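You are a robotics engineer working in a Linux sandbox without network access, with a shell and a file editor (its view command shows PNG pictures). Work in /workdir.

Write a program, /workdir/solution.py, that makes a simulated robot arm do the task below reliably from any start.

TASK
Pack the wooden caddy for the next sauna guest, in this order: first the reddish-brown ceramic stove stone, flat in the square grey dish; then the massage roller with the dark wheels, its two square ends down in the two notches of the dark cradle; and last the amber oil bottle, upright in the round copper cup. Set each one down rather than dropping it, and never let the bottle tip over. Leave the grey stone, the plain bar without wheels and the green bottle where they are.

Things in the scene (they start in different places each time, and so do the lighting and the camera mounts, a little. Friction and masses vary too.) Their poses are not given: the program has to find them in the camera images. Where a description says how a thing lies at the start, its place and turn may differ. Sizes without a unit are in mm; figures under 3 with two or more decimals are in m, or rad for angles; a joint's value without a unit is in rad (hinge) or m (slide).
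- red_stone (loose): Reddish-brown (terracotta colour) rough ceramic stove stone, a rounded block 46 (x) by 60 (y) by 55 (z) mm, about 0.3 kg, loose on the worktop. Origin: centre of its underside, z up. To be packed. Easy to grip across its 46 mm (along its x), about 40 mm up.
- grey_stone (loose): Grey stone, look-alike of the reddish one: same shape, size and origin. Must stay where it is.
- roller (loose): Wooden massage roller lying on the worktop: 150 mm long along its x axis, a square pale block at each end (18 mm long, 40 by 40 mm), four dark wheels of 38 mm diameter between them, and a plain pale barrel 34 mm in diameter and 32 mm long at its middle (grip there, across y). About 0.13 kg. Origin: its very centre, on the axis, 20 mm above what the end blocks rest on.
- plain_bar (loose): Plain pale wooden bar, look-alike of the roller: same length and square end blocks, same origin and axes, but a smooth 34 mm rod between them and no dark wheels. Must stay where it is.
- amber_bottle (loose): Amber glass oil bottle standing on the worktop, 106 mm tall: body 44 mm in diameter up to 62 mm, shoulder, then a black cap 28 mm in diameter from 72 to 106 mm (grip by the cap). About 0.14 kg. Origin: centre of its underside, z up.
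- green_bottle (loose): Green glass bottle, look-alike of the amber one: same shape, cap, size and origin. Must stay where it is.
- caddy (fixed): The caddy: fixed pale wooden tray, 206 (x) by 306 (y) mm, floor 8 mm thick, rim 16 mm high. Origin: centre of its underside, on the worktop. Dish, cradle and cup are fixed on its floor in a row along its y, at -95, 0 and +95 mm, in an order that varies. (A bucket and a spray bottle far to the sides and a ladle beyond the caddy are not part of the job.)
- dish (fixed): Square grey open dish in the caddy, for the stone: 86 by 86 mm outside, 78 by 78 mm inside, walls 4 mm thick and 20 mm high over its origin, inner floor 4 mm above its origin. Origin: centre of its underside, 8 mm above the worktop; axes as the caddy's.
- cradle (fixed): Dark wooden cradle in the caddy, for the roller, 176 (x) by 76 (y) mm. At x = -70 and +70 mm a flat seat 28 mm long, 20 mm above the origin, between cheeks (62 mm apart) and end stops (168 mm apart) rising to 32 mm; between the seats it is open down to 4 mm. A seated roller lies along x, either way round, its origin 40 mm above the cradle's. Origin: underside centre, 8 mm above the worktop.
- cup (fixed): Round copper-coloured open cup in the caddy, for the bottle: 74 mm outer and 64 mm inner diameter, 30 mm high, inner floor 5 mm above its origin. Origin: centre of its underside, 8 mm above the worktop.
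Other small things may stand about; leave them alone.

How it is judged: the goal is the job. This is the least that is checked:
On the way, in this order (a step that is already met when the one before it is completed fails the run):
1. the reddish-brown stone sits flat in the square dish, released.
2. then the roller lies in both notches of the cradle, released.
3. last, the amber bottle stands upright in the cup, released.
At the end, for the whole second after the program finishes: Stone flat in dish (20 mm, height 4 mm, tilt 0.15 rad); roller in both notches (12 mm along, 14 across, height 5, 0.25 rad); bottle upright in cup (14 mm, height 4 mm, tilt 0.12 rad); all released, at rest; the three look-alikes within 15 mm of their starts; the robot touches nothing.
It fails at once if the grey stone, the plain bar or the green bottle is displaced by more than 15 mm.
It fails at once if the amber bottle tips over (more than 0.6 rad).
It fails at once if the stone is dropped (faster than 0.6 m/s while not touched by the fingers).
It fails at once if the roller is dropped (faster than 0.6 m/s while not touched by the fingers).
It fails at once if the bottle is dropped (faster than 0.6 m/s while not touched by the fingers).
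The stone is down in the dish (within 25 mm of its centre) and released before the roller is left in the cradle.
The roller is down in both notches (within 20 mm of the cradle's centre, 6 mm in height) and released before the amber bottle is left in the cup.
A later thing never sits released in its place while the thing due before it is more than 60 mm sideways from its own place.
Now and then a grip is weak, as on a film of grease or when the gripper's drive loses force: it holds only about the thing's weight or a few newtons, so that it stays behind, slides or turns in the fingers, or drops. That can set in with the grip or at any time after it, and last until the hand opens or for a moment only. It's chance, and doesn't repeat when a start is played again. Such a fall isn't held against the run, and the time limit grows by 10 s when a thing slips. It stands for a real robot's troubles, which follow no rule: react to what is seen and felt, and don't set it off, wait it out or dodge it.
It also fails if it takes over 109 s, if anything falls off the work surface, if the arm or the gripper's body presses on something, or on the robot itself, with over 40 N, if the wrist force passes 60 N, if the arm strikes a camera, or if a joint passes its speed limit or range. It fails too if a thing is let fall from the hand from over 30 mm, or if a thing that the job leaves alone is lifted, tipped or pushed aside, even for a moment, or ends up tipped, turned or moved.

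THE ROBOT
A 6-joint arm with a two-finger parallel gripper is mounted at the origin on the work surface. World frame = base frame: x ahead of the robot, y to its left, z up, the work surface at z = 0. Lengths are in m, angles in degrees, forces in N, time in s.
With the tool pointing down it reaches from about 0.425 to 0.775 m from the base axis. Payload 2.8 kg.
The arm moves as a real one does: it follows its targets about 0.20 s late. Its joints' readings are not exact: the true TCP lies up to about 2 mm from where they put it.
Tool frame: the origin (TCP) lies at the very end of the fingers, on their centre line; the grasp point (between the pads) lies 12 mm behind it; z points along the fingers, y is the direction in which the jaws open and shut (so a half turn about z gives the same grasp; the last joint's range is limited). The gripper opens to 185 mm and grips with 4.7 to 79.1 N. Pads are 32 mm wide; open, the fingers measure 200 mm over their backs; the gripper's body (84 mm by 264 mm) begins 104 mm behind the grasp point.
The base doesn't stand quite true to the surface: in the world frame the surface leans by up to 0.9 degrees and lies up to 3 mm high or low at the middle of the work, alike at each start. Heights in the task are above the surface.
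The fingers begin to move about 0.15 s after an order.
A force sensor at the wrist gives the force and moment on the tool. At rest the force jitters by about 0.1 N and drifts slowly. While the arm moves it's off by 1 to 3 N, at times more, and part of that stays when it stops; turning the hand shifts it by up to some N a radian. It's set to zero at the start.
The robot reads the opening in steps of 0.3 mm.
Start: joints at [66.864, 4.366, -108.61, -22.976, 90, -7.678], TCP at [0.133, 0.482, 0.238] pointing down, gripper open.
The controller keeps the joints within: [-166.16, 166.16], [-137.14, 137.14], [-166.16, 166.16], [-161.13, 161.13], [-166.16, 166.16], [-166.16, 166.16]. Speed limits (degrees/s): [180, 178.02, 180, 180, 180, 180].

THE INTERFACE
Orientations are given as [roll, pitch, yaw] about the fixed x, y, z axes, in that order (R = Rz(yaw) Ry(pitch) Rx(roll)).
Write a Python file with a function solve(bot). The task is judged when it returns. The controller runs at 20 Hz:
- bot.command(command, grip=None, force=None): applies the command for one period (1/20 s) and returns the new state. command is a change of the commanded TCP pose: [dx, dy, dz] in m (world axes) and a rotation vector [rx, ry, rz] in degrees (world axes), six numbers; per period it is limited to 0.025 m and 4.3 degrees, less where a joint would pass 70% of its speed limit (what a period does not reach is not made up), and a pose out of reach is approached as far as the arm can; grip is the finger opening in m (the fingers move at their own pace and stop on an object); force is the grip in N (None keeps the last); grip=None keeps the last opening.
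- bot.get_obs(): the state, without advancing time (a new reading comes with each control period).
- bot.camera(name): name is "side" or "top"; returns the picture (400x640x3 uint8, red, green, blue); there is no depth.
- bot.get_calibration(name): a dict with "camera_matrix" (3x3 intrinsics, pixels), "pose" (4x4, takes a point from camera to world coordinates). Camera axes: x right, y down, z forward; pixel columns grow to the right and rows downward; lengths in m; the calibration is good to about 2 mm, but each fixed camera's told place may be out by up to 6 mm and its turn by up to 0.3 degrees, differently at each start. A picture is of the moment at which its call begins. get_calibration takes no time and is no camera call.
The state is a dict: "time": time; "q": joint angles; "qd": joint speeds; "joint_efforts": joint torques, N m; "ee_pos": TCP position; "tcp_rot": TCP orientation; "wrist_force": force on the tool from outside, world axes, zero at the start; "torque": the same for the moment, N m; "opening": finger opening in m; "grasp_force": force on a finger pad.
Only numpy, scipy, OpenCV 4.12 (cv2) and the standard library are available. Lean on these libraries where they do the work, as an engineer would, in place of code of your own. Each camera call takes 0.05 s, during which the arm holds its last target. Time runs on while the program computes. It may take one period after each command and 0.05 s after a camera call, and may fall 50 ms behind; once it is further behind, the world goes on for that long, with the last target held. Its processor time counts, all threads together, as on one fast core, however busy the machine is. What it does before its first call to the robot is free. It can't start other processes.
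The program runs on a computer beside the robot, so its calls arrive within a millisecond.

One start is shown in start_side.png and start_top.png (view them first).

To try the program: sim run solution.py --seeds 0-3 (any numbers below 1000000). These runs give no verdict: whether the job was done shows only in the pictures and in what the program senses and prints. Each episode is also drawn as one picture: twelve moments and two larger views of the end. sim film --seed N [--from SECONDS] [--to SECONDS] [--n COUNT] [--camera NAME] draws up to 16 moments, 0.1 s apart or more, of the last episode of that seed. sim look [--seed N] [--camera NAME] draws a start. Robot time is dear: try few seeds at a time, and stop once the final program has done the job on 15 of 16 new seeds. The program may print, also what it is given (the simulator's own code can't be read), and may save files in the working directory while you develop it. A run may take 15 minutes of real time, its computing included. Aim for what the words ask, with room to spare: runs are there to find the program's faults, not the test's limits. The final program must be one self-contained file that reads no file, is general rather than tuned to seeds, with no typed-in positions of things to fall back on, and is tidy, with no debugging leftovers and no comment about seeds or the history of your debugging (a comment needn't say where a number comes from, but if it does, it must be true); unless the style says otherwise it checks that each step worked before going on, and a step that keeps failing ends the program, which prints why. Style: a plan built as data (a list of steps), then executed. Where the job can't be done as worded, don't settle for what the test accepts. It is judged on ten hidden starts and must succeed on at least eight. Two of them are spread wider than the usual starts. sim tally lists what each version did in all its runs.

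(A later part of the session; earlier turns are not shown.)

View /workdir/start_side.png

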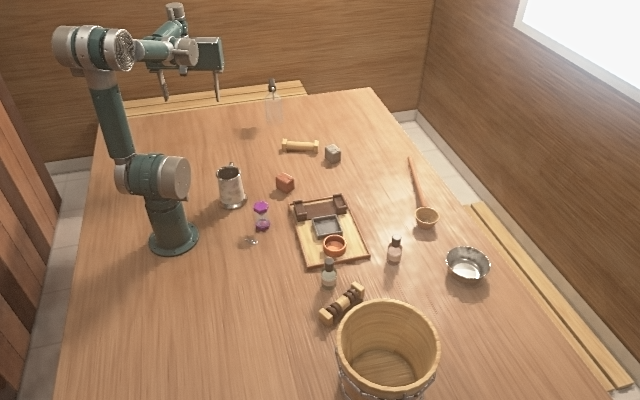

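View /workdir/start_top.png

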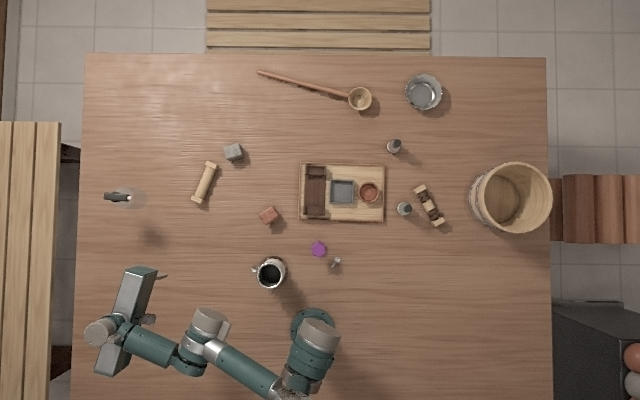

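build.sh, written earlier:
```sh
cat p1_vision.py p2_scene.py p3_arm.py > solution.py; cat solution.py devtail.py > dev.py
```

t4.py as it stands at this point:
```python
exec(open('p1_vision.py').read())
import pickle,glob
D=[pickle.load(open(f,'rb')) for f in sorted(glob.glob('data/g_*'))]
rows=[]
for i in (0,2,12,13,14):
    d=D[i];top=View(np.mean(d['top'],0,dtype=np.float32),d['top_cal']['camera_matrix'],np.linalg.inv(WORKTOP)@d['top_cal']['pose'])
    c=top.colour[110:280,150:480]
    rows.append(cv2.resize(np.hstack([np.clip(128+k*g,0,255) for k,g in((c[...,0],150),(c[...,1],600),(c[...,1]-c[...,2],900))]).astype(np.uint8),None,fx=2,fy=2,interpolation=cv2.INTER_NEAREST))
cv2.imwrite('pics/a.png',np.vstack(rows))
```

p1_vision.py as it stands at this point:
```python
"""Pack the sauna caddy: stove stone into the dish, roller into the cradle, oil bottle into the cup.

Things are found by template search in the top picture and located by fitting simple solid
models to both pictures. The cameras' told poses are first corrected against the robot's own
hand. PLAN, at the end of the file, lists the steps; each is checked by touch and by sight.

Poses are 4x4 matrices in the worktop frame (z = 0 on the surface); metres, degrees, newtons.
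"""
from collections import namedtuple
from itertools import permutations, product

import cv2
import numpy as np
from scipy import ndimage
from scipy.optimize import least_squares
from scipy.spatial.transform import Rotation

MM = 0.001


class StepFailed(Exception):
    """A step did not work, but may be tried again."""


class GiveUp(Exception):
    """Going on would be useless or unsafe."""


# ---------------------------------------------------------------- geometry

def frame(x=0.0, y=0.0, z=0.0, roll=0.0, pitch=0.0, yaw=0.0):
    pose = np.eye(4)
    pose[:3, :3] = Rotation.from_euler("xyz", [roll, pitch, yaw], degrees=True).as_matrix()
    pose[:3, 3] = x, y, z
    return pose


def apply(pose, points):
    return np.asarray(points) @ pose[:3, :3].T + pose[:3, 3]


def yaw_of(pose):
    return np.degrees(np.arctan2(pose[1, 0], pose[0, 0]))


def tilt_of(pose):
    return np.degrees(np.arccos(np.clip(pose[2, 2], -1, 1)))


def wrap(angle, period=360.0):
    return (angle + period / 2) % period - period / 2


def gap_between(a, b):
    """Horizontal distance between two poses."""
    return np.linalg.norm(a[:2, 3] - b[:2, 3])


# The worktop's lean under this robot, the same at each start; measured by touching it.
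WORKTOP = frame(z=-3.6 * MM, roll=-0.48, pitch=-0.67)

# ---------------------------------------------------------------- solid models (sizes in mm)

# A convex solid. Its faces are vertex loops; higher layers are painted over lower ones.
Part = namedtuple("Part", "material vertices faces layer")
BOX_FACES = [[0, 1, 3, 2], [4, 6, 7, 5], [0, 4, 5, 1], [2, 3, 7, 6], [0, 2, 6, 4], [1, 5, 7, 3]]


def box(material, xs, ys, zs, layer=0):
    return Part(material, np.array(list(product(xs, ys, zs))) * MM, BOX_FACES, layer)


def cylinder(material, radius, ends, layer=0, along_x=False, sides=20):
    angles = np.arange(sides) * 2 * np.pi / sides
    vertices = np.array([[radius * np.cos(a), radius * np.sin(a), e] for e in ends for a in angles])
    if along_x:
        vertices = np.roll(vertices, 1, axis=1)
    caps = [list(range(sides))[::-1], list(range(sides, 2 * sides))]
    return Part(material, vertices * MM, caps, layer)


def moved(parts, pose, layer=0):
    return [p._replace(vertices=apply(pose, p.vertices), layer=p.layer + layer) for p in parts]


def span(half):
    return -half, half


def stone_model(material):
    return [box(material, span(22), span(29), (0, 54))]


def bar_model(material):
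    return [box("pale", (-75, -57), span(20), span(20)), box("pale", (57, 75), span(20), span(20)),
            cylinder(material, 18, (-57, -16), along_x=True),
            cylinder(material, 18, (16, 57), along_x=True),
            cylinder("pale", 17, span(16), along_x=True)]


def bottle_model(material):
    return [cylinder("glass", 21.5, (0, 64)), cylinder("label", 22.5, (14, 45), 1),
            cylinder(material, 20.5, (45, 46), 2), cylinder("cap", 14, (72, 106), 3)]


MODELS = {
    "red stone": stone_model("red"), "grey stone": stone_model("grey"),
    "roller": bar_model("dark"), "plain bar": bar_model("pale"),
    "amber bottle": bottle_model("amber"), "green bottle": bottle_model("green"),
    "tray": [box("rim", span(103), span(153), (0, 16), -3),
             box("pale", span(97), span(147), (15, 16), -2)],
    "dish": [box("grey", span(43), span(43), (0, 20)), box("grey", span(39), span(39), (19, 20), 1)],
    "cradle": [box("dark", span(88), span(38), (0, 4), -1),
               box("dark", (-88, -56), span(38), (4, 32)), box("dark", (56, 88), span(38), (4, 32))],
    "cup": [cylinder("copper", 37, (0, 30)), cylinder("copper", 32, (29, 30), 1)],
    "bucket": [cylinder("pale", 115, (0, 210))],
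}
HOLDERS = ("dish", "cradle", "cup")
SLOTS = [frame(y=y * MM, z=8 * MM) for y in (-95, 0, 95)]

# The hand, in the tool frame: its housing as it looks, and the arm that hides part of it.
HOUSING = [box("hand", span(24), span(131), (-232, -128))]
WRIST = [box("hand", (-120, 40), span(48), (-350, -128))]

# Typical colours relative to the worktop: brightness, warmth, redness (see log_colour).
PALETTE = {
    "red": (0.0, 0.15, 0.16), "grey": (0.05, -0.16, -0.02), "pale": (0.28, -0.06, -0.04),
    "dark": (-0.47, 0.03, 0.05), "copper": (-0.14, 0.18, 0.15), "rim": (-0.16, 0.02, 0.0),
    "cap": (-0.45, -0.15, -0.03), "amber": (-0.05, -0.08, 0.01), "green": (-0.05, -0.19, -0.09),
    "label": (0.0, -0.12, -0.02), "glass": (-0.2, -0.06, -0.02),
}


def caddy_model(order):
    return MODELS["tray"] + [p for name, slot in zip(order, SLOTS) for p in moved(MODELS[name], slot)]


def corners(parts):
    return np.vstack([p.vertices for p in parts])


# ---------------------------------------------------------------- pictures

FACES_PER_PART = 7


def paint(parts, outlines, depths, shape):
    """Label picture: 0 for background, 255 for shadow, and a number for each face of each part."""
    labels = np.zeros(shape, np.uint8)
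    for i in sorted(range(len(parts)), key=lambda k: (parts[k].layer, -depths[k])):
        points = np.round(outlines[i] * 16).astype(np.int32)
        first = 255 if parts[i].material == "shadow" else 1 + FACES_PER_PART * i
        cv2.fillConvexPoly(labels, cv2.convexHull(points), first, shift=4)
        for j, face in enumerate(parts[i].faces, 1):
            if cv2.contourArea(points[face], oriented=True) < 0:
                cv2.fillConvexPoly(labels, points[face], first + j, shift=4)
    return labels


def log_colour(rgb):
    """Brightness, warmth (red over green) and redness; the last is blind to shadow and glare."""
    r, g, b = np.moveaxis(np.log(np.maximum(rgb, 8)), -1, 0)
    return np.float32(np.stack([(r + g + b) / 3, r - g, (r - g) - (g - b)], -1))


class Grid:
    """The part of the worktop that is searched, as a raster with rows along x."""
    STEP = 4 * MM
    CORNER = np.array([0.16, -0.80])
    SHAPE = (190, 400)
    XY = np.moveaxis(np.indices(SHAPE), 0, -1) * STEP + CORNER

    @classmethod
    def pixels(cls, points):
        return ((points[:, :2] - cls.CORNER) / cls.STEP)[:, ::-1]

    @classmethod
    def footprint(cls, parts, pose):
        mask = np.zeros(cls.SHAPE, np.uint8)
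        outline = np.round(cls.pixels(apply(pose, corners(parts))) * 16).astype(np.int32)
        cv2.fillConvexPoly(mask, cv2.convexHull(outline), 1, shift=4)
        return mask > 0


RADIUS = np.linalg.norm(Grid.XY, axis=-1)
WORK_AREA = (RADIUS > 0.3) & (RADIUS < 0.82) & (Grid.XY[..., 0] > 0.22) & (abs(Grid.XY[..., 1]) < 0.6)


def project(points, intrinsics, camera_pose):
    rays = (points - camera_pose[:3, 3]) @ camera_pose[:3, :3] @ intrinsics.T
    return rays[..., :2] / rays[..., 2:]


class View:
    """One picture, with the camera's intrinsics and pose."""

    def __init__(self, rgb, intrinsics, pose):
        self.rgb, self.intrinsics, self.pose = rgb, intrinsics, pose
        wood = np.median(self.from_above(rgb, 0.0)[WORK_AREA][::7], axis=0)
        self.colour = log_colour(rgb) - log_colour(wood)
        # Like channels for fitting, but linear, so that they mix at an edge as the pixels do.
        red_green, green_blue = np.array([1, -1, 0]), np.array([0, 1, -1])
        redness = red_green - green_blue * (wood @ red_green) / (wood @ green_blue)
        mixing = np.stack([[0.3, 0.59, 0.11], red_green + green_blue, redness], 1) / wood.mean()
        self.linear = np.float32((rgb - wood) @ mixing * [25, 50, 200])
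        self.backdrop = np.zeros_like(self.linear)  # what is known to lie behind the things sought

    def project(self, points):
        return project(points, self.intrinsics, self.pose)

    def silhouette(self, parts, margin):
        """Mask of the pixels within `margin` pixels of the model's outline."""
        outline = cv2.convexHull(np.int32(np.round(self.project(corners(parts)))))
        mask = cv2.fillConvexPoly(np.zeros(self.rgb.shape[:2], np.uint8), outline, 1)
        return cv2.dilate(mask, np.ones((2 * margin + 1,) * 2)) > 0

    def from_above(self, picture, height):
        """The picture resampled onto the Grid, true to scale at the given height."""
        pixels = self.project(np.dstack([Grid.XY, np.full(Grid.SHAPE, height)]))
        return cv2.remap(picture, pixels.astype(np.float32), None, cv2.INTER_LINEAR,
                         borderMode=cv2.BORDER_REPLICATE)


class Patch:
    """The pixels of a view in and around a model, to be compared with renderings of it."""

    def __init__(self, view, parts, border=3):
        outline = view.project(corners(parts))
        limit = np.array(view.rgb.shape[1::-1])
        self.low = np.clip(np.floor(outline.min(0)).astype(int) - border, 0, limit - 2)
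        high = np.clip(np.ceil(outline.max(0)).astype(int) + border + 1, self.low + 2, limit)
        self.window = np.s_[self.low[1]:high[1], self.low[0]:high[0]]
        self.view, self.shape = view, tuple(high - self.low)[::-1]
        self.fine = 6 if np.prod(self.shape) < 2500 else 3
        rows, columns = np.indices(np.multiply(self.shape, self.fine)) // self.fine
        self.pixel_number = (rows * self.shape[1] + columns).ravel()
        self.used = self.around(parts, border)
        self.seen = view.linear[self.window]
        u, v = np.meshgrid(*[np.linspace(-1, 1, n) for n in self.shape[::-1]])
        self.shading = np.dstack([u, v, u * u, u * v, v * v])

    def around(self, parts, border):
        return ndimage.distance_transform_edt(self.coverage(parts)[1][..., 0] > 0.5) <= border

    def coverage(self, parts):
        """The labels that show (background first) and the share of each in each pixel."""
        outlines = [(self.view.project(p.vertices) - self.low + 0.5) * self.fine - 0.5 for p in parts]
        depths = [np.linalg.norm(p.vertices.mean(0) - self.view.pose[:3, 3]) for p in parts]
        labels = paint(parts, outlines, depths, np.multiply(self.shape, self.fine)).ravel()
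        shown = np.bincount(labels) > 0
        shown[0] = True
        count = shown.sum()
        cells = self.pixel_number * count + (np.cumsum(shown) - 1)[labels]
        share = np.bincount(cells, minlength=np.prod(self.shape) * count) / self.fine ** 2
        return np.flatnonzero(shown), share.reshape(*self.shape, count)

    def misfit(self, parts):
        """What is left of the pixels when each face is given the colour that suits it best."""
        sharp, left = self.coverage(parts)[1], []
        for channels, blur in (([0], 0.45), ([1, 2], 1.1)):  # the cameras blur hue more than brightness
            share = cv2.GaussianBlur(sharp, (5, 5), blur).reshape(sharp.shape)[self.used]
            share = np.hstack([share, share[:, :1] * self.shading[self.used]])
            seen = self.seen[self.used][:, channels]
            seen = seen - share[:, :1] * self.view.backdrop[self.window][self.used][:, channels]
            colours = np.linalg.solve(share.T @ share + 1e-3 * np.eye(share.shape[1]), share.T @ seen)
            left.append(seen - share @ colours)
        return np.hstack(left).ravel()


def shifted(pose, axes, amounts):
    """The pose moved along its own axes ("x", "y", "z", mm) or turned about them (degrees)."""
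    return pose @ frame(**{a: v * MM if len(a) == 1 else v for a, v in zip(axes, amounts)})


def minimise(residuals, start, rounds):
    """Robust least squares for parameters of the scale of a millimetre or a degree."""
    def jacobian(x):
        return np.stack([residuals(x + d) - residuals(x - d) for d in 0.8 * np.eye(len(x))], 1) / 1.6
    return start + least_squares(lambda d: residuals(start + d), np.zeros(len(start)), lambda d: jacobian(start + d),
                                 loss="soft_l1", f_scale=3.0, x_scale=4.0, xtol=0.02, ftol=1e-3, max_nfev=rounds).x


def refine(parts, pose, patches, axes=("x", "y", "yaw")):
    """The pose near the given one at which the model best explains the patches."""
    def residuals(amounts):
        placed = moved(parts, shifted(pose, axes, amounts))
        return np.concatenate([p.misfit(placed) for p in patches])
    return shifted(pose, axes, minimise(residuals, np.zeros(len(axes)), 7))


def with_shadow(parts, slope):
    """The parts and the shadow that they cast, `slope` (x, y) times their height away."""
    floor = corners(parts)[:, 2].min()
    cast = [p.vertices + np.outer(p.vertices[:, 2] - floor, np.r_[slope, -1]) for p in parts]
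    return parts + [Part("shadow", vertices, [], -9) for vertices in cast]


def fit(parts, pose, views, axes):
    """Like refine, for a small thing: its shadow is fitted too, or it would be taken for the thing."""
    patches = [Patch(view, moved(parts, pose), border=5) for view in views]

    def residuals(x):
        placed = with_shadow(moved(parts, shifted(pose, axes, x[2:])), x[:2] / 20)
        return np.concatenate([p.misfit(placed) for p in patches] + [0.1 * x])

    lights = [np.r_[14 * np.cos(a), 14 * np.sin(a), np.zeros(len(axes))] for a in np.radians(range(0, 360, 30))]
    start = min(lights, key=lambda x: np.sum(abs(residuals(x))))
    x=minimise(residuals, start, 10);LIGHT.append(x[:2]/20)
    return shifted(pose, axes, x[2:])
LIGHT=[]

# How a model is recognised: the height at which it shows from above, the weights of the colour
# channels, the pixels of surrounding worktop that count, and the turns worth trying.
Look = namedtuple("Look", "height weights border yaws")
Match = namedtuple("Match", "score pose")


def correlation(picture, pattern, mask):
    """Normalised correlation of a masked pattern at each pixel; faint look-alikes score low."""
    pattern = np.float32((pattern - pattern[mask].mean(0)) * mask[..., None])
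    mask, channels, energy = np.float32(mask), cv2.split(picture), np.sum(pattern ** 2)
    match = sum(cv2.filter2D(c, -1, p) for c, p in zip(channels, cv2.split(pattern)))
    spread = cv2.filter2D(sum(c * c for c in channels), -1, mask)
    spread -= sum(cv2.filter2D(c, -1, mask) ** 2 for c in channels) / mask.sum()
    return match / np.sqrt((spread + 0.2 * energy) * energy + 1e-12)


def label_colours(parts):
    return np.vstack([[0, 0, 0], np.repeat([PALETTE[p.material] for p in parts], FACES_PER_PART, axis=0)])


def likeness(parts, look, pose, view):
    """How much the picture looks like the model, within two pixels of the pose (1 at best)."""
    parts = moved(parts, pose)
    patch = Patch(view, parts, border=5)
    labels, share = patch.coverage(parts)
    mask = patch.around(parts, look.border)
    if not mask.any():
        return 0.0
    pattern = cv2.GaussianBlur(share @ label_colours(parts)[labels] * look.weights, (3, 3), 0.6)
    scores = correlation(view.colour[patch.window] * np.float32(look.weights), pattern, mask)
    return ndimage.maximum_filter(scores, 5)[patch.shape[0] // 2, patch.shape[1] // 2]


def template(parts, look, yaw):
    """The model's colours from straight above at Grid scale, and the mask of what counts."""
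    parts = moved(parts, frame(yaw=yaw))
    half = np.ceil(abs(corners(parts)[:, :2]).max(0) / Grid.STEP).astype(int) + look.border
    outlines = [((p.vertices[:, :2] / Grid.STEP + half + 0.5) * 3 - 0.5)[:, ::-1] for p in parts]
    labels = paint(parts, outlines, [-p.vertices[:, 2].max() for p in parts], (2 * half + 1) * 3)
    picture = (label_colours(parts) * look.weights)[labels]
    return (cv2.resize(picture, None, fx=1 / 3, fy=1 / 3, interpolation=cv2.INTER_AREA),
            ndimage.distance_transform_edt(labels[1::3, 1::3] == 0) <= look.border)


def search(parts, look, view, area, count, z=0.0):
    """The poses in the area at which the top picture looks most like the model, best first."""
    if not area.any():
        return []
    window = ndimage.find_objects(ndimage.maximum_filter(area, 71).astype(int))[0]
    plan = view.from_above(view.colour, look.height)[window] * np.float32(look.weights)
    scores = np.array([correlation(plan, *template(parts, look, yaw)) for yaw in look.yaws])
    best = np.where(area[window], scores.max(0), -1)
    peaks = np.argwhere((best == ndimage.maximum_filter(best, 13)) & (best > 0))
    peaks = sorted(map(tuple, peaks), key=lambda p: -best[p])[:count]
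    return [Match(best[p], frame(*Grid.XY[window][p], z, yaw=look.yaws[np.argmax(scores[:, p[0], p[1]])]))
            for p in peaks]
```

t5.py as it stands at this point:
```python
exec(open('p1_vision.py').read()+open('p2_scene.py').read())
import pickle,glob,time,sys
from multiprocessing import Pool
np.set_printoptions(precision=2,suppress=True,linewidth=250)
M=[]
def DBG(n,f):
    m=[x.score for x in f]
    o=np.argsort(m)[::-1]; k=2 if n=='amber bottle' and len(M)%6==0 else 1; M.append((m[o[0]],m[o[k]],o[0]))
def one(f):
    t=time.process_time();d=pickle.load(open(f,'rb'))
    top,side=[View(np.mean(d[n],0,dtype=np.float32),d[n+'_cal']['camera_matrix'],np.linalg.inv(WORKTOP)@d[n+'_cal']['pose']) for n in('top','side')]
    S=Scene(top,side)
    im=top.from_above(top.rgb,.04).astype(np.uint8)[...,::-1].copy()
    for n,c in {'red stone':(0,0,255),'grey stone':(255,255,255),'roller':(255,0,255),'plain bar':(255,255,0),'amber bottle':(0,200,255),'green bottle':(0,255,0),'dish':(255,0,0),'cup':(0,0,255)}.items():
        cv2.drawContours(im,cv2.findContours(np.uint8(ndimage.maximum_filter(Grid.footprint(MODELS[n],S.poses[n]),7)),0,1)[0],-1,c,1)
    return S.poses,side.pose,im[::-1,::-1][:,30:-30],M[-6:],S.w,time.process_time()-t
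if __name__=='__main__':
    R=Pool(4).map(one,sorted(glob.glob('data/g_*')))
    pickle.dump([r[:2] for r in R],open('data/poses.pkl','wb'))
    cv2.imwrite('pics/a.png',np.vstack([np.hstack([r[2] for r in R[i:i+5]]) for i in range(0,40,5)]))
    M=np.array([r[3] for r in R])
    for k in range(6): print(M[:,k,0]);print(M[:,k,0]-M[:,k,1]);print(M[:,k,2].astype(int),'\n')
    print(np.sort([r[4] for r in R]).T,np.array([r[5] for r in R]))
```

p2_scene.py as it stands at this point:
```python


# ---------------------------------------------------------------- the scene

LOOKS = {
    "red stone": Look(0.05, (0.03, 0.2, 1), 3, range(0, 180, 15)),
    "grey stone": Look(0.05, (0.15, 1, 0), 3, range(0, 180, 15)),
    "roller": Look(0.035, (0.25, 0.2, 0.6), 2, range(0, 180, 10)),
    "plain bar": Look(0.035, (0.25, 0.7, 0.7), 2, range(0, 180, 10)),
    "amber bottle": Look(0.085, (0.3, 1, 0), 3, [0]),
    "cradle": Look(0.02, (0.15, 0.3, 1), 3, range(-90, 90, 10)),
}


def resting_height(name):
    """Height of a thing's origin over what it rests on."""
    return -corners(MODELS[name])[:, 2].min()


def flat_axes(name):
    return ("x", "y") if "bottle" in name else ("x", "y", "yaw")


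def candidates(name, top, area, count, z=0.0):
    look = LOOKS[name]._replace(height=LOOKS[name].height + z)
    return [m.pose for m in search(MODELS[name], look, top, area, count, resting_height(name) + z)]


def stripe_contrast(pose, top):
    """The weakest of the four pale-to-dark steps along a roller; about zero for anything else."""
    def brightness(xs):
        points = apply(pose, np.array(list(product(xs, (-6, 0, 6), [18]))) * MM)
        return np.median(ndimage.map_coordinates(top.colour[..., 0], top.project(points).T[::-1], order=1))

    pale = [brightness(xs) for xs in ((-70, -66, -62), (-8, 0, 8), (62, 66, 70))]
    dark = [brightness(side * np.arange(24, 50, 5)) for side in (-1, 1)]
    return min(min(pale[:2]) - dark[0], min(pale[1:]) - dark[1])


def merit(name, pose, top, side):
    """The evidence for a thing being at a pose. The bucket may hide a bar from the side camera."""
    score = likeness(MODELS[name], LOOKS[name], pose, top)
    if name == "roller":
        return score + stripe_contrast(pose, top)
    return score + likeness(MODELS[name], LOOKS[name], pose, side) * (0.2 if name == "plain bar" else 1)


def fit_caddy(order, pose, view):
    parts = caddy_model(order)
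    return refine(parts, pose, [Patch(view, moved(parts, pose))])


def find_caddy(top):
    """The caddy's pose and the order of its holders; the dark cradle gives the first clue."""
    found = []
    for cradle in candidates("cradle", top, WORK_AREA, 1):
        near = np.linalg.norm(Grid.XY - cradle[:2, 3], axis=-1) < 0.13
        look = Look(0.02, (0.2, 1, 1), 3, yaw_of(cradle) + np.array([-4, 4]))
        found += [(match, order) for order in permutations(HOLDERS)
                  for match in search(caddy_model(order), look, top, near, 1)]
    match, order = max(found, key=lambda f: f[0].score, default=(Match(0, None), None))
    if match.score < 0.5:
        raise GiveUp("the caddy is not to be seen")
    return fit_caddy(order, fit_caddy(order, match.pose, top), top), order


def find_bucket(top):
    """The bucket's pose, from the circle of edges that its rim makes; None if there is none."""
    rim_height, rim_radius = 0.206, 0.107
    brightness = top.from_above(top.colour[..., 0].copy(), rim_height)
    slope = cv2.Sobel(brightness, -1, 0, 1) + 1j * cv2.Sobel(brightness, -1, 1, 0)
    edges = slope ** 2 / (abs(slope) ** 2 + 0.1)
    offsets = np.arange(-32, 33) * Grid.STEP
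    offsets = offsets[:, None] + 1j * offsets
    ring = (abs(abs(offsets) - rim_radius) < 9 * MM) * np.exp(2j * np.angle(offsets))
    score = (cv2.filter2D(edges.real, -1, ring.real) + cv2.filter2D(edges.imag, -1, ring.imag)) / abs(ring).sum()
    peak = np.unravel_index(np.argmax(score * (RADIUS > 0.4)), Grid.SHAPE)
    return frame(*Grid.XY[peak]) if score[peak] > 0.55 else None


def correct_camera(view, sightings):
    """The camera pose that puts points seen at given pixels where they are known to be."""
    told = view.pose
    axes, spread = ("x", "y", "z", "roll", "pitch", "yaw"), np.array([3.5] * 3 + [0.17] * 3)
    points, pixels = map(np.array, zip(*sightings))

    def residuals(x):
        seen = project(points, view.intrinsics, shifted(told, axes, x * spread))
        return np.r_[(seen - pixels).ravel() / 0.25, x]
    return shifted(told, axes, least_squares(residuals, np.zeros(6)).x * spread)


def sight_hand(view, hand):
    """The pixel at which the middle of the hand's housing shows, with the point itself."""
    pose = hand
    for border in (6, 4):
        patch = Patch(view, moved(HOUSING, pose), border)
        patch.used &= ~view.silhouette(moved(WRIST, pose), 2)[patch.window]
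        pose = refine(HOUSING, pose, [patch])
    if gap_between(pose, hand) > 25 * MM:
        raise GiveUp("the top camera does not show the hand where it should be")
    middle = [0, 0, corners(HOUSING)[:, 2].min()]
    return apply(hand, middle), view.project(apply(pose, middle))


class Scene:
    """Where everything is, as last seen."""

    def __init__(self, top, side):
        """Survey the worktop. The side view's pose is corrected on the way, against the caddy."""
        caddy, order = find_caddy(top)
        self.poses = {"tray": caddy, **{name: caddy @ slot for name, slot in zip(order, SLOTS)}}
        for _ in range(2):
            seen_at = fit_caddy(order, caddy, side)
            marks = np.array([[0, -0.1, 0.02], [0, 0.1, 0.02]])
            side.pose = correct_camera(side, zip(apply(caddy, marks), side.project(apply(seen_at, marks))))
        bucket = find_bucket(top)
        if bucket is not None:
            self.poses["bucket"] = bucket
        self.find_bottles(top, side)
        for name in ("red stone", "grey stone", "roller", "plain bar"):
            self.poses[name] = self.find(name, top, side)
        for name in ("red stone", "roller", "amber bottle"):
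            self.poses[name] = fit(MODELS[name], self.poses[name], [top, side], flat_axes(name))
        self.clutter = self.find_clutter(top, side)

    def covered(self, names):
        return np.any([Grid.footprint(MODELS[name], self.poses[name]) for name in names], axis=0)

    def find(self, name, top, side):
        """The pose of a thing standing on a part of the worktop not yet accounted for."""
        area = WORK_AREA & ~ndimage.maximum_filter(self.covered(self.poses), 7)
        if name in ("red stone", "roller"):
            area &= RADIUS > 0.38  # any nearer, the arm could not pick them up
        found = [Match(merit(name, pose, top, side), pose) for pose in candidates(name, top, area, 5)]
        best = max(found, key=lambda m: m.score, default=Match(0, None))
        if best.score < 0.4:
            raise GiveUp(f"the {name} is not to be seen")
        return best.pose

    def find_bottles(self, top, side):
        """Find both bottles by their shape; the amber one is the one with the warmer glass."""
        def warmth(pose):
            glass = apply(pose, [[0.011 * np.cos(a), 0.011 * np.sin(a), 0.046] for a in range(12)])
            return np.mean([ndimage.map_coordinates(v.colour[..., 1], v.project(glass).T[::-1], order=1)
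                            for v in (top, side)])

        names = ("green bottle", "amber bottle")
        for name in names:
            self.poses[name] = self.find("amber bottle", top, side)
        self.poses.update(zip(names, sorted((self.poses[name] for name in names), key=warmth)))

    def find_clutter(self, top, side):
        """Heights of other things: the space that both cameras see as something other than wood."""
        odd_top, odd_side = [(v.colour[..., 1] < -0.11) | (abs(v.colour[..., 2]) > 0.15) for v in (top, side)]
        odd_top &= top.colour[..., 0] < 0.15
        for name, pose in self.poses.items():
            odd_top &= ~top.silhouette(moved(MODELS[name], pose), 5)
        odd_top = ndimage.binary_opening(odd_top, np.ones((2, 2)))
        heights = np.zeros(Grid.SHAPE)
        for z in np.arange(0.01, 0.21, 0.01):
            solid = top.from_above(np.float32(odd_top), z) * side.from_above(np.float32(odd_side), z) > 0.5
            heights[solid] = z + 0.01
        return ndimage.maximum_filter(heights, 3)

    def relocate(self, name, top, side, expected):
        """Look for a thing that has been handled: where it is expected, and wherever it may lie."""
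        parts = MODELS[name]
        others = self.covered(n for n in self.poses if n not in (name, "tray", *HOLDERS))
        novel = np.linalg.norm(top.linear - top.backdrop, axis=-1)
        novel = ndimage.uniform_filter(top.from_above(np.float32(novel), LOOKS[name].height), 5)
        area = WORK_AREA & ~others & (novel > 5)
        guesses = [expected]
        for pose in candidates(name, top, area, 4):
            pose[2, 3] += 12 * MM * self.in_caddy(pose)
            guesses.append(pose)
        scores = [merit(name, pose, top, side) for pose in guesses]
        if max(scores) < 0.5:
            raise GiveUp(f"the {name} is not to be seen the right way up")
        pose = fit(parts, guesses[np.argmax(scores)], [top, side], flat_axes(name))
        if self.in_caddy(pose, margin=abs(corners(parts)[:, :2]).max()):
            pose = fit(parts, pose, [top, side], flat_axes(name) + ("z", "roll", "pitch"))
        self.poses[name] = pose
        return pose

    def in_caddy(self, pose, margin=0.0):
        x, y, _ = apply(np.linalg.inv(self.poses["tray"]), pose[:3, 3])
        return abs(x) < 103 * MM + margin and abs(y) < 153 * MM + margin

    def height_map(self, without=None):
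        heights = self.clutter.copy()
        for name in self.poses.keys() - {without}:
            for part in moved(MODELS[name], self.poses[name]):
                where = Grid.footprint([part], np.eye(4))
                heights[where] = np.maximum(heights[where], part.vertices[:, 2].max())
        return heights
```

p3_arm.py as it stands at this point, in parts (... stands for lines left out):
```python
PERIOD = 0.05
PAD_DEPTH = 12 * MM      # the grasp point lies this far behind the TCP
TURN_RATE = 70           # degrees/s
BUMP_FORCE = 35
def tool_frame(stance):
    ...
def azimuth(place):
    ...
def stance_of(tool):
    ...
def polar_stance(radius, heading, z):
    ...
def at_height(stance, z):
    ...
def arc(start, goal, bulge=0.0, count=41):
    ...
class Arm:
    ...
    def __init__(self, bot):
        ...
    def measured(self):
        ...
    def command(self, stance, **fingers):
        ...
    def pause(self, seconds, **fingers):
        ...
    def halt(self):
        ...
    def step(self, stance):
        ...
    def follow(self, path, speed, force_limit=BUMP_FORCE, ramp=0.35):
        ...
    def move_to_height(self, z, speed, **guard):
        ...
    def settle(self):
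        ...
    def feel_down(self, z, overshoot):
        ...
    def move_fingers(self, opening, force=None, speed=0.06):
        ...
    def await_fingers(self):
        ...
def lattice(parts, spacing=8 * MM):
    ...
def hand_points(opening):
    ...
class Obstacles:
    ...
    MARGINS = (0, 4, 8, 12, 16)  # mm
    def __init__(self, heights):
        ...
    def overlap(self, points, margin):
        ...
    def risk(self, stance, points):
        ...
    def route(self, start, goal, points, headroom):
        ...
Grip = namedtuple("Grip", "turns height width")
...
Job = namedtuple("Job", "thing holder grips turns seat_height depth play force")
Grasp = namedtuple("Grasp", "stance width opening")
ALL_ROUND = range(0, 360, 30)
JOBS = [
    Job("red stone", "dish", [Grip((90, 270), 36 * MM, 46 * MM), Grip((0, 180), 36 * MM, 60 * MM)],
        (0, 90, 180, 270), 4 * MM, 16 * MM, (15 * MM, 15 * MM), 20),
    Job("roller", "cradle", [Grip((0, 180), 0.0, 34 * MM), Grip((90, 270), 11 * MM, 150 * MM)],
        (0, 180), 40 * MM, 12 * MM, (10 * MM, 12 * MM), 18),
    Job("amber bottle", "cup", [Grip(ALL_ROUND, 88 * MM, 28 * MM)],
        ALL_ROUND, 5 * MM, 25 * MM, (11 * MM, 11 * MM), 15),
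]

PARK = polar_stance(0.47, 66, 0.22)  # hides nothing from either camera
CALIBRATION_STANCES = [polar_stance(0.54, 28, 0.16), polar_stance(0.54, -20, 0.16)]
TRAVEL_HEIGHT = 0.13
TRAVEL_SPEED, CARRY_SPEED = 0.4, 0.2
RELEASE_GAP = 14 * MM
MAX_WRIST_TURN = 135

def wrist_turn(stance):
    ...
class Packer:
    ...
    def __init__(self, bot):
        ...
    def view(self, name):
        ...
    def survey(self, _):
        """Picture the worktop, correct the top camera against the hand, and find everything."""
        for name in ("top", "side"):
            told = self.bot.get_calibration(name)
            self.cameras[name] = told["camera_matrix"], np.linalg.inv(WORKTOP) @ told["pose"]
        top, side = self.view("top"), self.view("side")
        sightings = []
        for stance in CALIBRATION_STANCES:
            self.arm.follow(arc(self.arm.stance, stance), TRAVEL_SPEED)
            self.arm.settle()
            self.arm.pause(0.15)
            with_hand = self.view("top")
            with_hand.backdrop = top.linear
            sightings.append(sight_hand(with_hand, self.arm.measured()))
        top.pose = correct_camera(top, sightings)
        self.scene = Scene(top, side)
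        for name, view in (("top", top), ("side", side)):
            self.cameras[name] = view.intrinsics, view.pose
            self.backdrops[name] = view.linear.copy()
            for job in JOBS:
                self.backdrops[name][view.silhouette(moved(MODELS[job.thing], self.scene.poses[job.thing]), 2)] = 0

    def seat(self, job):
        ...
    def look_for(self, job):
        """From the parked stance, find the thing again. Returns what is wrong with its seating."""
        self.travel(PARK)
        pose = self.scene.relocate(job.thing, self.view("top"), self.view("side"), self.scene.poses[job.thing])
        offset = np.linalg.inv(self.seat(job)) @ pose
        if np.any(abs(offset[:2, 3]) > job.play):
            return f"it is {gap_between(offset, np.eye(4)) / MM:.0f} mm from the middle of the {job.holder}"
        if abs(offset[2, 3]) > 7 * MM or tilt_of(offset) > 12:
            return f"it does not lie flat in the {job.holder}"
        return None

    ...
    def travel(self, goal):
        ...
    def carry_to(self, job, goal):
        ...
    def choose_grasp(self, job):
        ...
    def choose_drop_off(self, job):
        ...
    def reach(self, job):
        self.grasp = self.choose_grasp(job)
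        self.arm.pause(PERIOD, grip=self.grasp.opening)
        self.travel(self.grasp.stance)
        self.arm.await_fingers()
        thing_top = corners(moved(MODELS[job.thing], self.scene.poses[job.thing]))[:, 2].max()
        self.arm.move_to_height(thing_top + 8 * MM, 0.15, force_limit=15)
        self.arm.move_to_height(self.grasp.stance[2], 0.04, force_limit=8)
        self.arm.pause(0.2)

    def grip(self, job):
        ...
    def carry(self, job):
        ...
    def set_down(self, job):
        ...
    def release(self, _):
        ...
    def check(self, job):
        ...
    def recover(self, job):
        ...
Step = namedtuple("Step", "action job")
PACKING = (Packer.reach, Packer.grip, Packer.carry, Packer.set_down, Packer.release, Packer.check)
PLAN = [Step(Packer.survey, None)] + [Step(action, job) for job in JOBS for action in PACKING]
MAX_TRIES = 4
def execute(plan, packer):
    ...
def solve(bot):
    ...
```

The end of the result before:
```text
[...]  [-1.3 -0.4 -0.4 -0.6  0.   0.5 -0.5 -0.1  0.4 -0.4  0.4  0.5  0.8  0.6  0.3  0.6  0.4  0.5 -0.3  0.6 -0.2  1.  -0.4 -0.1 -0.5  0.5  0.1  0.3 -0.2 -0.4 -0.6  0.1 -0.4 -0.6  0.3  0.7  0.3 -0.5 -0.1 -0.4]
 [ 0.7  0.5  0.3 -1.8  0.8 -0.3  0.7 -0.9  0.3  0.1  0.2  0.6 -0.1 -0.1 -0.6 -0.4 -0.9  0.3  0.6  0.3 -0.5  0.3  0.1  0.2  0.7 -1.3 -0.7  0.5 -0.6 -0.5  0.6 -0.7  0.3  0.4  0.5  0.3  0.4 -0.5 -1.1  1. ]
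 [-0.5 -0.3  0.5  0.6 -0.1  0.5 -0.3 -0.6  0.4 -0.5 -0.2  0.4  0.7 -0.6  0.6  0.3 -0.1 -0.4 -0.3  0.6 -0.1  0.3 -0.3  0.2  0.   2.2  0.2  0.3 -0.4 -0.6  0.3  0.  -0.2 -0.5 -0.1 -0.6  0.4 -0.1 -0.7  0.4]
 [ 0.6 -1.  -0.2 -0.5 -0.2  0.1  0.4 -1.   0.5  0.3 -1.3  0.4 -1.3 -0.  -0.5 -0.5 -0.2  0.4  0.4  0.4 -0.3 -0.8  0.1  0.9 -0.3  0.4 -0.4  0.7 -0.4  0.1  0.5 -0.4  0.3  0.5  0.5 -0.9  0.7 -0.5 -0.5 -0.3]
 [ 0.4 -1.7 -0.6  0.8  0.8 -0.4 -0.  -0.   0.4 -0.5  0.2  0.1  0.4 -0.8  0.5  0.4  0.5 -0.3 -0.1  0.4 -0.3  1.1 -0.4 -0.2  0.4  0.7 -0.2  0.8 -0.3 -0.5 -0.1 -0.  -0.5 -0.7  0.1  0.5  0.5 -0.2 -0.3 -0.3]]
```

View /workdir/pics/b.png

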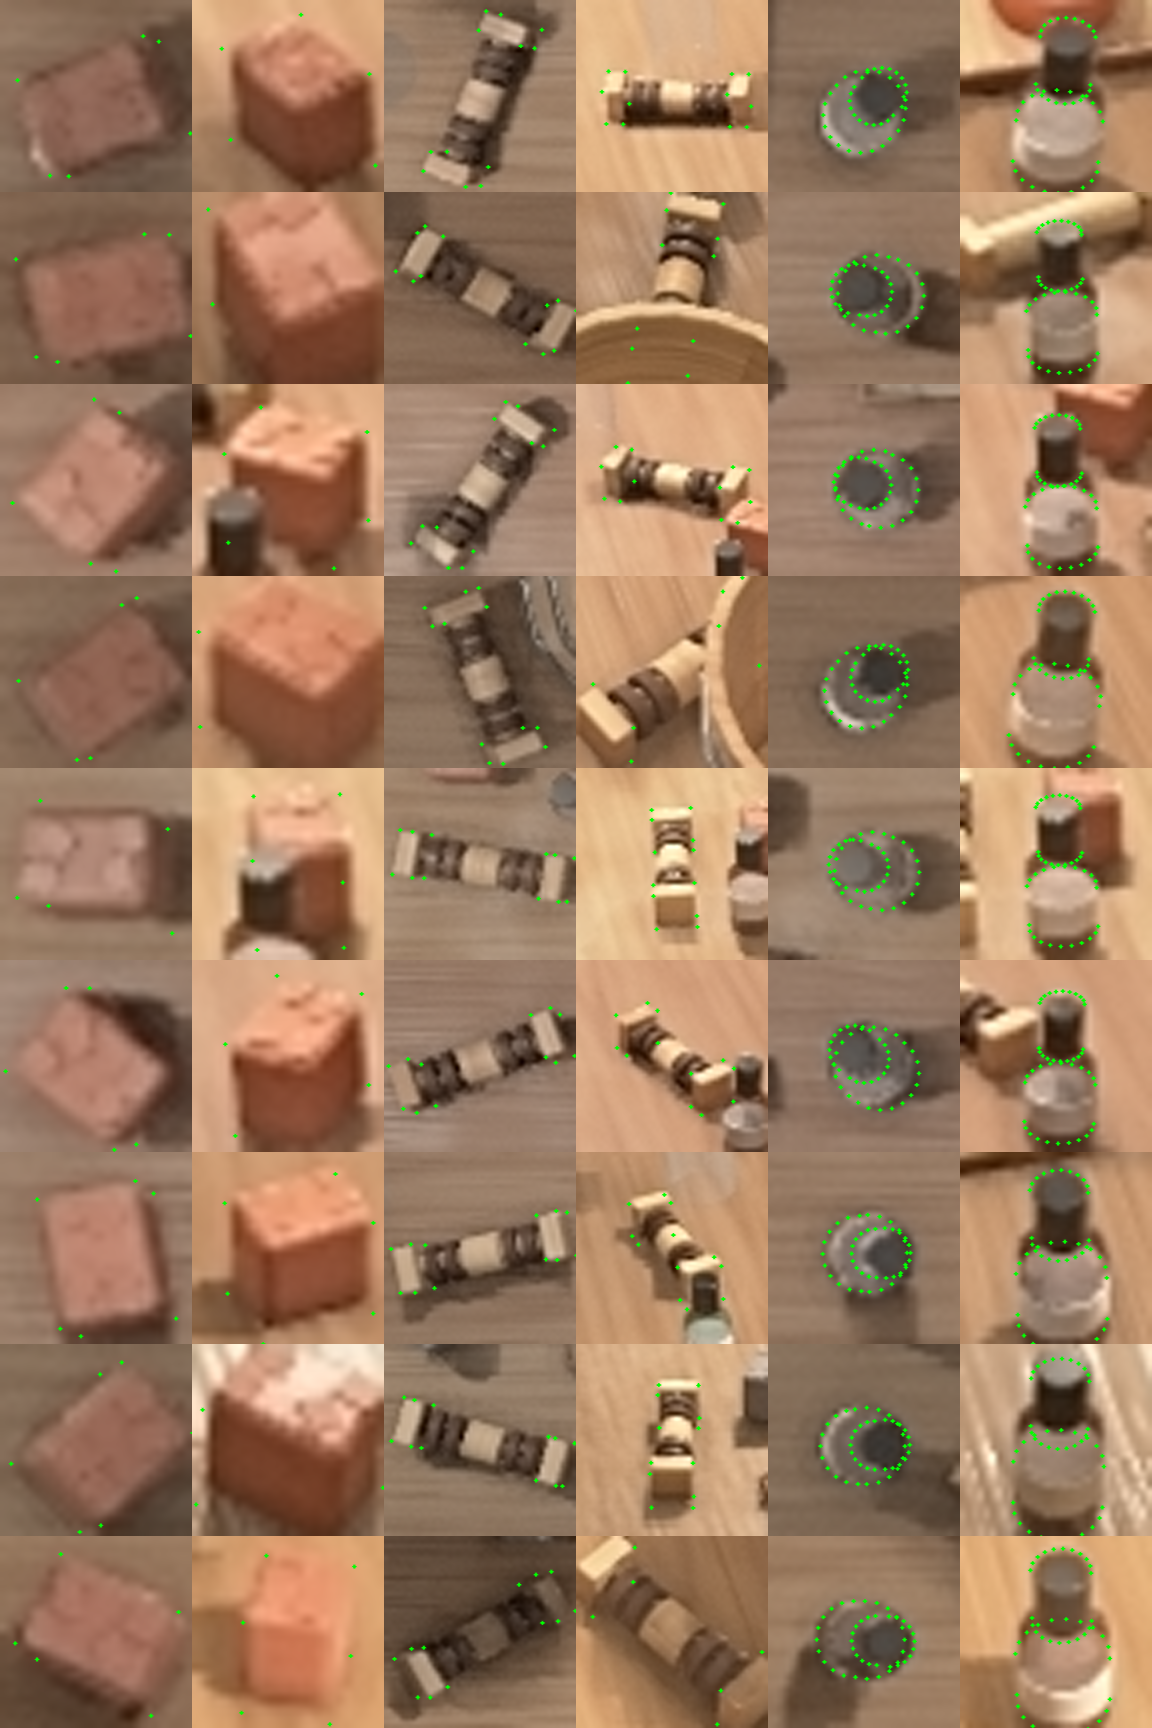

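```bash
cd /workdir; python3 - <<'E'
s=open('p1_vision.py').read()
s=s.replace("    x=minimise(residuals, start, 10);LIGHT.append(x[:2]/20)\n    return shifted(pose, axes, x[2:])\nLIGHT=[]\n","    return shifted(pose, axes, minimise(residuals, start, 10)[2:])\n\n")
s=s.replace("\n\n\n\n#","\n\n\n#")
s=s.replace("def fit(parts, pose, views, axes):","def fit(parts, pose, views, axes, neighbours=()):").replace('''border=5) for view in views]
''','''border=5) for view in views]
    for patch, neighbour in product(patches, neighbours):
        patch.ignore(neighbour, 1)
''')
s=s.replace('''    def coverage(self, parts):''','''    def ignore(self, parts, margin):
        self.used &= ~self.view.silhouette(parts, margin)[self.window]

    def coverage(self, parts):''')
s=s.replace("        self.backdrop = np.zeros_like(self.linear)  # what is known to lie behind the things sought\n","        self.backdrop = Backdrop(np.zeros_like(self.colour), np.zeros_like(self.linear))\n")
s=s.replace("self.view.backdrop[self.window]","self.view.backdrop.linear[self.window]")
s=s.replace("class View:",'''# What is known to lie behind the things sought, in a View's two kinds of channels; 0 is bare wood.
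Backdrop = namedtuple("Backdrop", "colour linear")


class View:''')
s=s.replace('''    def from_above(''','''    def as_backdrop(self, erased=()):
        keep = np.ones(self.rgb.shape[:2], bool)
        for parts in erased:
            keep &= ~self.silhouette(parts, 2)
        return Backdrop(self.colour * keep[..., None], self.linear * keep[..., None])

    def from_above(''')
s=s.replace('''    pattern = cv2.GaussianBlur(share @ label_colours(parts)[labels] * look.weights, (3, 3), 0.6)
    scores = correlation(view.colour[patch.window] * np.float32(look.weights), pattern, mask)
''','''    behind, weights = view.backdrop.colour[patch.window], np.float32(look.weights)
    pattern = share @ label_colours(parts)[labels] - (1 - share[..., :1]) * behind
    pattern = cv2.GaussianBlur(pattern * weights, (3, 3), 0.6)
    scores = correlation((view.colour[patch.window] - behind) * weights, pattern, mask)
''')
open('p1_vision.py','w').write(s)
s=open('p2_scene.py').read()
s=s.replace("        patch.used &= ~view.silhouette(moved(WRIST, pose), 2)[patch.window]\n","        patch.ignore(moved(WRIST, pose), 2)\n")
s=s.replace("fit(MODELS[name], self.poses[name], [top, side], flat_axes(name))","fit(MODELS[name], self.poses[name], [top, side], flat_axes(name), self.neighbours(name))")
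a=s.index("    def relocate");b=s.index("    def in_caddy")
s=s[:a]+'''    def relocate(self, name, top, side, hand):
        """Look for a thing that has been handled: where it was left, and wherever else it may lie."""
        parts, height = MODELS[name], LOOKS[name].height
        novelty = np.linalg.norm(top.linear - top.backdrop.linear, axis=-1)
        for known in self.neighbours(name) + [moved(HOUSING + WRIST, hand)]:
            novelty[top.silhouette(known, 3)] = 0
        area = WITHIN_REACH & (ndimage.uniform_filter(top.from_above(novelty, height), 5) > 5)
        guesses = [self.poses[name]]
        guesses += [frame(z=12 * MM * self.in_caddy(pose)) @ pose for pose in candidates(name, top, area, 4)]
        scores = [merit(name, pose, top, side) for pose in guesses]
        if max(scores) < 0.6:
            raise GiveUp(f"the {name} is not to be seen the right way up")
        pose = fit(parts, guesses[np.argmax(scores)], [top, side], flat_axes(name), self.neighbours(name))
        if self.in_caddy(pose, margin=abs(corners(parts)[:, :2]).max()):
            pose = fit(parts, pose, [top, side], flat_axes(name) + ("z", "roll", "pitch"), self.neighbours(name))
        self.poses[name] = pose
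        return pose

'''+s[b:]
s=s.replace('''    def covered(self, names):
        return np.any([Grid.footprint(MODELS[name], self.poses[name]) for name in names], axis=0)
''','''    def placed(self, name):
        return moved(MODELS[name], self.poses[name])

    def neighbours(self, name):
        """The models of everything else that stands on the worktop, the caddy apart."""
        return [self.placed(other) for other in self.poses if other not in (name, "tray", *HOLDERS)]
''').replace('''        area = WORK_AREA & ~ndimage.maximum_filter(self.covered(self.poses), 7)
        if name in ("red stone", "roller"):
            area &= RADIUS > 0.38  # any nearer, the arm could not pick them up
''','''        taken = np.any([Grid.footprint(self.placed(other)) for other in self.poses], axis=0)
        area = (WITHIN_REACH if name in ("red stone", "roller") else WORK_AREA) & ~ndimage.maximum_filter(taken, 7)
''').replace('''        for name, pose in self.poses.items():
            odd_top &= ~top.silhouette(moved(MODELS[name], pose), 5)''','''        for name in self.poses:
            odd_top &= ~top.silhouette(self.placed(name), 5)''').replace("moved(MODELS[name], self.poses[name]):","self.placed(name):").replace("Grid.footprint([part], np.eye(4))","Grid.footprint([part])")
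open('p2_scene.py','w').write(s)
s=open('p1_vision.py').read()
s=s.replace("def footprint(cls, parts, pose)","def footprint(cls, parts)").replace("cls.pixels(apply(pose, corners(parts)))","cls.pixels(corners(parts))").replace("< 0.6)\n","< 0.6)\nWITHIN_REACH = WORK_AREA & (RADIUS > 0.38)\n")
open('p1_vision.py','w').write(s)
s=open('p3_arm.py').read()
s=s.replace("with_hand.backdrop = top.linear","with_hand.backdrop = top.as_backdrop()").replace('''view.linear.copy()
            for job in JOBS:
                self.backdrops[name][view.silhouette(moved(MODELS[job.thing], self.scene.poses[job.thing]), 2)] = 0
''','''view.as_backdrop(self.scene.placed(job.thing) for job in JOBS)
''').replace('self.view("side"), self.scene.poses[job.thing])','self.view("side"), self.arm.measured())').replace("polar_stance(0.47, 66, 0.22)","polar_stance(0.48, 72, 0.22)").replace("corners(moved(MODELS[job.thing], self.scene.poses[job.thing]))","corners(self.scene.placed(job.thing))")
open('p3_arm.py','w').write(s)
E
sh build.sh; sim run dev.py --seeds 2-5
```

```text
seed 2: ran (71.56 s, 6.56 s of it while the program computed)
  peaks (forces smoothed over 0.04 s; joint_speed as a share of its limit): {'wrist_N': 37.92, 'joint_speed': 0.33}
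  printed:
          hand px [-1.17 -0.89]
          hand px [-0.69 -1.22]
      7.2 survey   pk  3.7 
     11.2 reach    pk  4.1 [ 347.  -330.    24.   -78.4   -0. ] [46. 74.]
     12.3 grip     pk  4.0 w 46.5 F 19.6 [-1.9  0.6  0.9]
     16.0 carry    pk  5.0 z 76 yaw -95 w 46.5 F 19.6
     18.5 set_down pk  9.4 early 0.1 Fz 6.9
          seen red stone [   0.6   -3.3    2.8    1.     1.4 -178. ] merit 1.27
     23.6 check    pk  3.8 
     30.0 reach    pk  3.8 [ 555.4 -360.8    8.  -119.4   -0. ] [34. 62.]
     31.2 grip     pk  2.8 w 33.7 F 18.0 [-2.2  1.4  0.3]
     34.9 carry    pk  4.1 z 72 yaw -5 w 33.7 F 18.0
     37.5 set_down pk  9.2 early -0.8 Fz 8.0
          seen roller [ -0.5   3.  -13.2  -1.9  -0.9 132.7] merit 1.27
     42.9 check    pk  3.4 
    roller: check failed: it does not lie flat in the cradle
          seen roller [ -1.    3.  -13.2  -1.9  -0.9 132.9] merit 1.24
     48.2 reach    pk 42.5 [ 441.9 -114.8   22.8  -52.2    0.9] [34. 52.]
    roller: reach failed: the hand ran into something
          seen roller [ -1.    3.  -13.2  -1.8  -0.9 132.9] merit 1.26
     56.7 reach    pk 27.0 [ 441.9 -114.8   22.8  -52.2    0.9] [34. 52.]
    roller: reach failed: the hand ran into something
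          seen roller [ -1.1   2.4 -13.7  -1.4  -1.5 131.2] merit 1.25
     65.9 reach    pk 26.6 [ 441.7 -115.3   22.3  -53.9    1.5] [34. 62.]
    roller: reach failed: the hand ran into something
          seen roller [ -4.5   2.8 -13.6  -1.   -3.  133. ] merit 1.07
    Stopped: the roller is not packed after 4 tries
    log 293544781
seed 3: ran (61.9 s, 4.3 s of it while the program computed)
  peaks (forces smoothed over 0.04 s; joint_speed as a share of its limit): {'wrist_N': 6.65, 'joint_speed': 0.43}
  printed:
          hand px [0.79 0.41]
          hand px [ 1.26 -0.01]
      7.2 survey   pk  3.4 
     11.4 reach    pk  2.4 [ 466.9 -239.7   24.    35.2   -0. ] [46. 74.]
     12.6 grip     pk  1.5 w 46.8 F 19.5 [-0.4 -0.3  1.4]
     16.0 carry    pk  4.3 z 76 yaw 1 w 46.8 F 19.5
     18.6 set_down pk  6.6 early -0.4 Fz 5.9
          seen red stone [-3.   0.1  3.4  0.3  0.1 88.1] merit 1.14
     23.6 check    pk  4.2 
     30.0 reach    pk  2.7 [ 595.8 -352.6    8.    54.7    0. ] [34. 62.]
     31.2 grip     pk  0.7 w 33.7 F 18.0 [ 0.4 -0.2  0. ]
     35.8 carry    pk  2.7 z 102 yaw 1 w 33.7 F 18.0
     39.5 set_down pk  5.6 early -0.7 Fz 5.0
          seen roller [ 0.5  0.9 -0.5  1.9  0.6  0.3] merit 1.12
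     44.6 check    pk  4.4 
     48.9 reach    pk  2.6 [568.  327.9  76.   30.   -0. ] [28. 56.]
     50.1 grip     pk  2.1 w 27.8 F 15.0 [ 0.5 -0.7 -0.4]
     53.0 carry    pk  2.8 z 138 yaw 31 w 27.8 F 15.0
     56.2 set_down pk  6.1 early -1.0 Fz 5.9
          seen amber bottle [ 3.8  0.9 -0.5  2.2 -1.6  0. ] merit 1.42
     60.5 check    pk  3.3 
    Done: stone, roller and bottle were each seen in their place.
    log 484705116
seed 4: ran (61.53 s, 4.58 s of it while the program computed)
  peaks (forces smoothed over 0.04 s; joint_speed as a share of its limit): {'wrist_N': 9.33, 'joint_speed': 0.4}
  printed:
          hand px [-0.83  1.  ]
          hand px [-0.96  1.35]
      7.2 survey   pk  5.8 
     11.6 reach    pk  5.7 [ 508.2 -158.5   24.   -99.5   -0. ] [46. 74.]
     12.8 grip     pk  5.4 w 46.2 F 19.9 [4.1 3.3 0.4]
     16.6 carry    pk  6.7 z 86 yaw -95 w 46.2 F 19.9
     19.6 set_down pk  7.7 early -0.4 Fz 6.9
          seen red stone [ -0.3   1.7  -1.3  -4.9   0.6 179.5] merit 1.62
     24.8 check    pk  6.4 
     30.7 reach    pk  3.1 [ 435.9 -313.8    8.    41.     0. ] [34. 62.]
     31.9 grip     pk  1.8 w 33.7 F 18.0 [-0.7  1.4  0.4]
     35.8 carry    pk  4.6 z 72 yaw -5 w 33.7 F 18.0
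     38.2 set_down pk  9.9 early 0.1 Fz 8.7
          seen roller [ 1.3 -0.4  1.9  0.5 -0.8  0. ] merit 1.41
     43.2 check    pk  4.4 
     47.3 reach    pk  2.8 [535.7 310.9  76.   30.   -0. ] [28. 56.]
     48.5 grip     pk  2.7 w 27.8 F 15.0 [-0.2  1.8 -0.5]
     51.9 carry    pk  3.9 z 167 yaw 25 w 27.8 F 15.0
     56.1 set_down pk  7.5 early -0.2 Fz 6.1
          seen amber bottle [-1.8 -2.9 -1.2  0.2  0.6 -0. ] merit 1.42
     60.2 check    pk  2.9 
    Done: stone, roller and bottle were each seen in their place.
    log 543013743
seed 5: ran (87.78 s, 5.78 s of it while the program computed)
  peaks (forces smoothed over 0.04 s; joint_speed as a share of its limit): {'wrist_N': 7.93, 'joint_speed': 0.27}
  printed:
          hand px [-0.79  0.01]
          hand px [-0.45  0.11]
      8.2 survey   pk  5.0 
     12.8 reach    pk  5.2 [529.7 305.   24.  -39.5   0. ] [46. 74.]
     14.1 grip     pk  4.1 w 45.9 F 17.5 [ 3.2 -2.1 -0.6]
     15.2 carry    pk  4.7 z 72 yaw -93 w 0.3 F 0.0
    red stone: carry failed: it slipped out of the fingers
          seen red stone [-106.4  254.1  -12.     0.     0.    54.7] merit 1.30
     24.4 reach    pk  5.7 [528.5 303.4  24.  -38.2   0. ] [46. 74.]
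     25.6 grip     pk  4.0 w 45.9 F 11.4 [ 3.5 -1.6 -0.4]
     26.6 carry    pk  4.5 z 72 yaw -93 w 0.3 F 0.0
    red stone: carry failed: it slipped out of the fingers
          seen red stone [-108.6  252.1  -12.     0.     0.    56.1] merit 1.31
     35.7 reach    pk  5.4 [526.2 301.5  24.  -36.9  -0. ] [46. 74.]
     36.9 grip     pk  3.8 w 45.9 F 20.0 [ 2.  -2.7  0.8]
     40.3 carry    pk  6.4 z 88 yaw -93 w 45.9 F 20.0
     43.3 set_down pk  6.0 early -0.2 Fz 0.9
          seen red stone [-0.9 -2.6  2.3 -1.3 -0.3  0.6] merit 1.46
     49.0 check    pk  7.4 
     54.5 reach    pk  5.1 [472.  436.6   8.  -33.9  -0. ] [34. 62.]
     55.7 grip     pk  3.6 w 33.7 F 18.0 [ 2.4 -2.2  0.4]
     59.4 carry    pk  4.0 z 72 yaw -3 w 33.7 F 18.0
     61.9 set_down pk  6.3 early -0.1 Fz 6.3
          seen roller [ -3.1  -1.6   1.1  -1.1   0.4 179.9] merit 1.34
     67.3 check    pk  5.5 
     72.1 reach    pk  4.1 [473.9 189.4  76.   30.    0. ] [28. 56.]
     73.2 grip     pk  3.0 w 27.8 F 15.0 [ 1.5 -0.2 -0.4]
     77.1 carry    pk  3.4 z 169 yaw 27 w 27.8 F 15.0
     81.4 set_down pk  8.5 early -0.2 Fz 7.7
          seen amber bottle [ 0.6 -2.3  3.5  1.4 -1.8 -0. ] merit 1.52
     86.4 check    pk  3.6 
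    Done: stone, roller and bottle were each seen in their place.
    log 218311934
seed 2 drawn, picture: /workdir/pics/film_49_2.png
seed 3 drawn, picture: /workdir/pics/film_49_3.png
seed 4 drawn, picture: /workdir/pics/film_49_4.png
seed 5 drawn, picture: /workdir/pics/film_49_5.png
4 run
```

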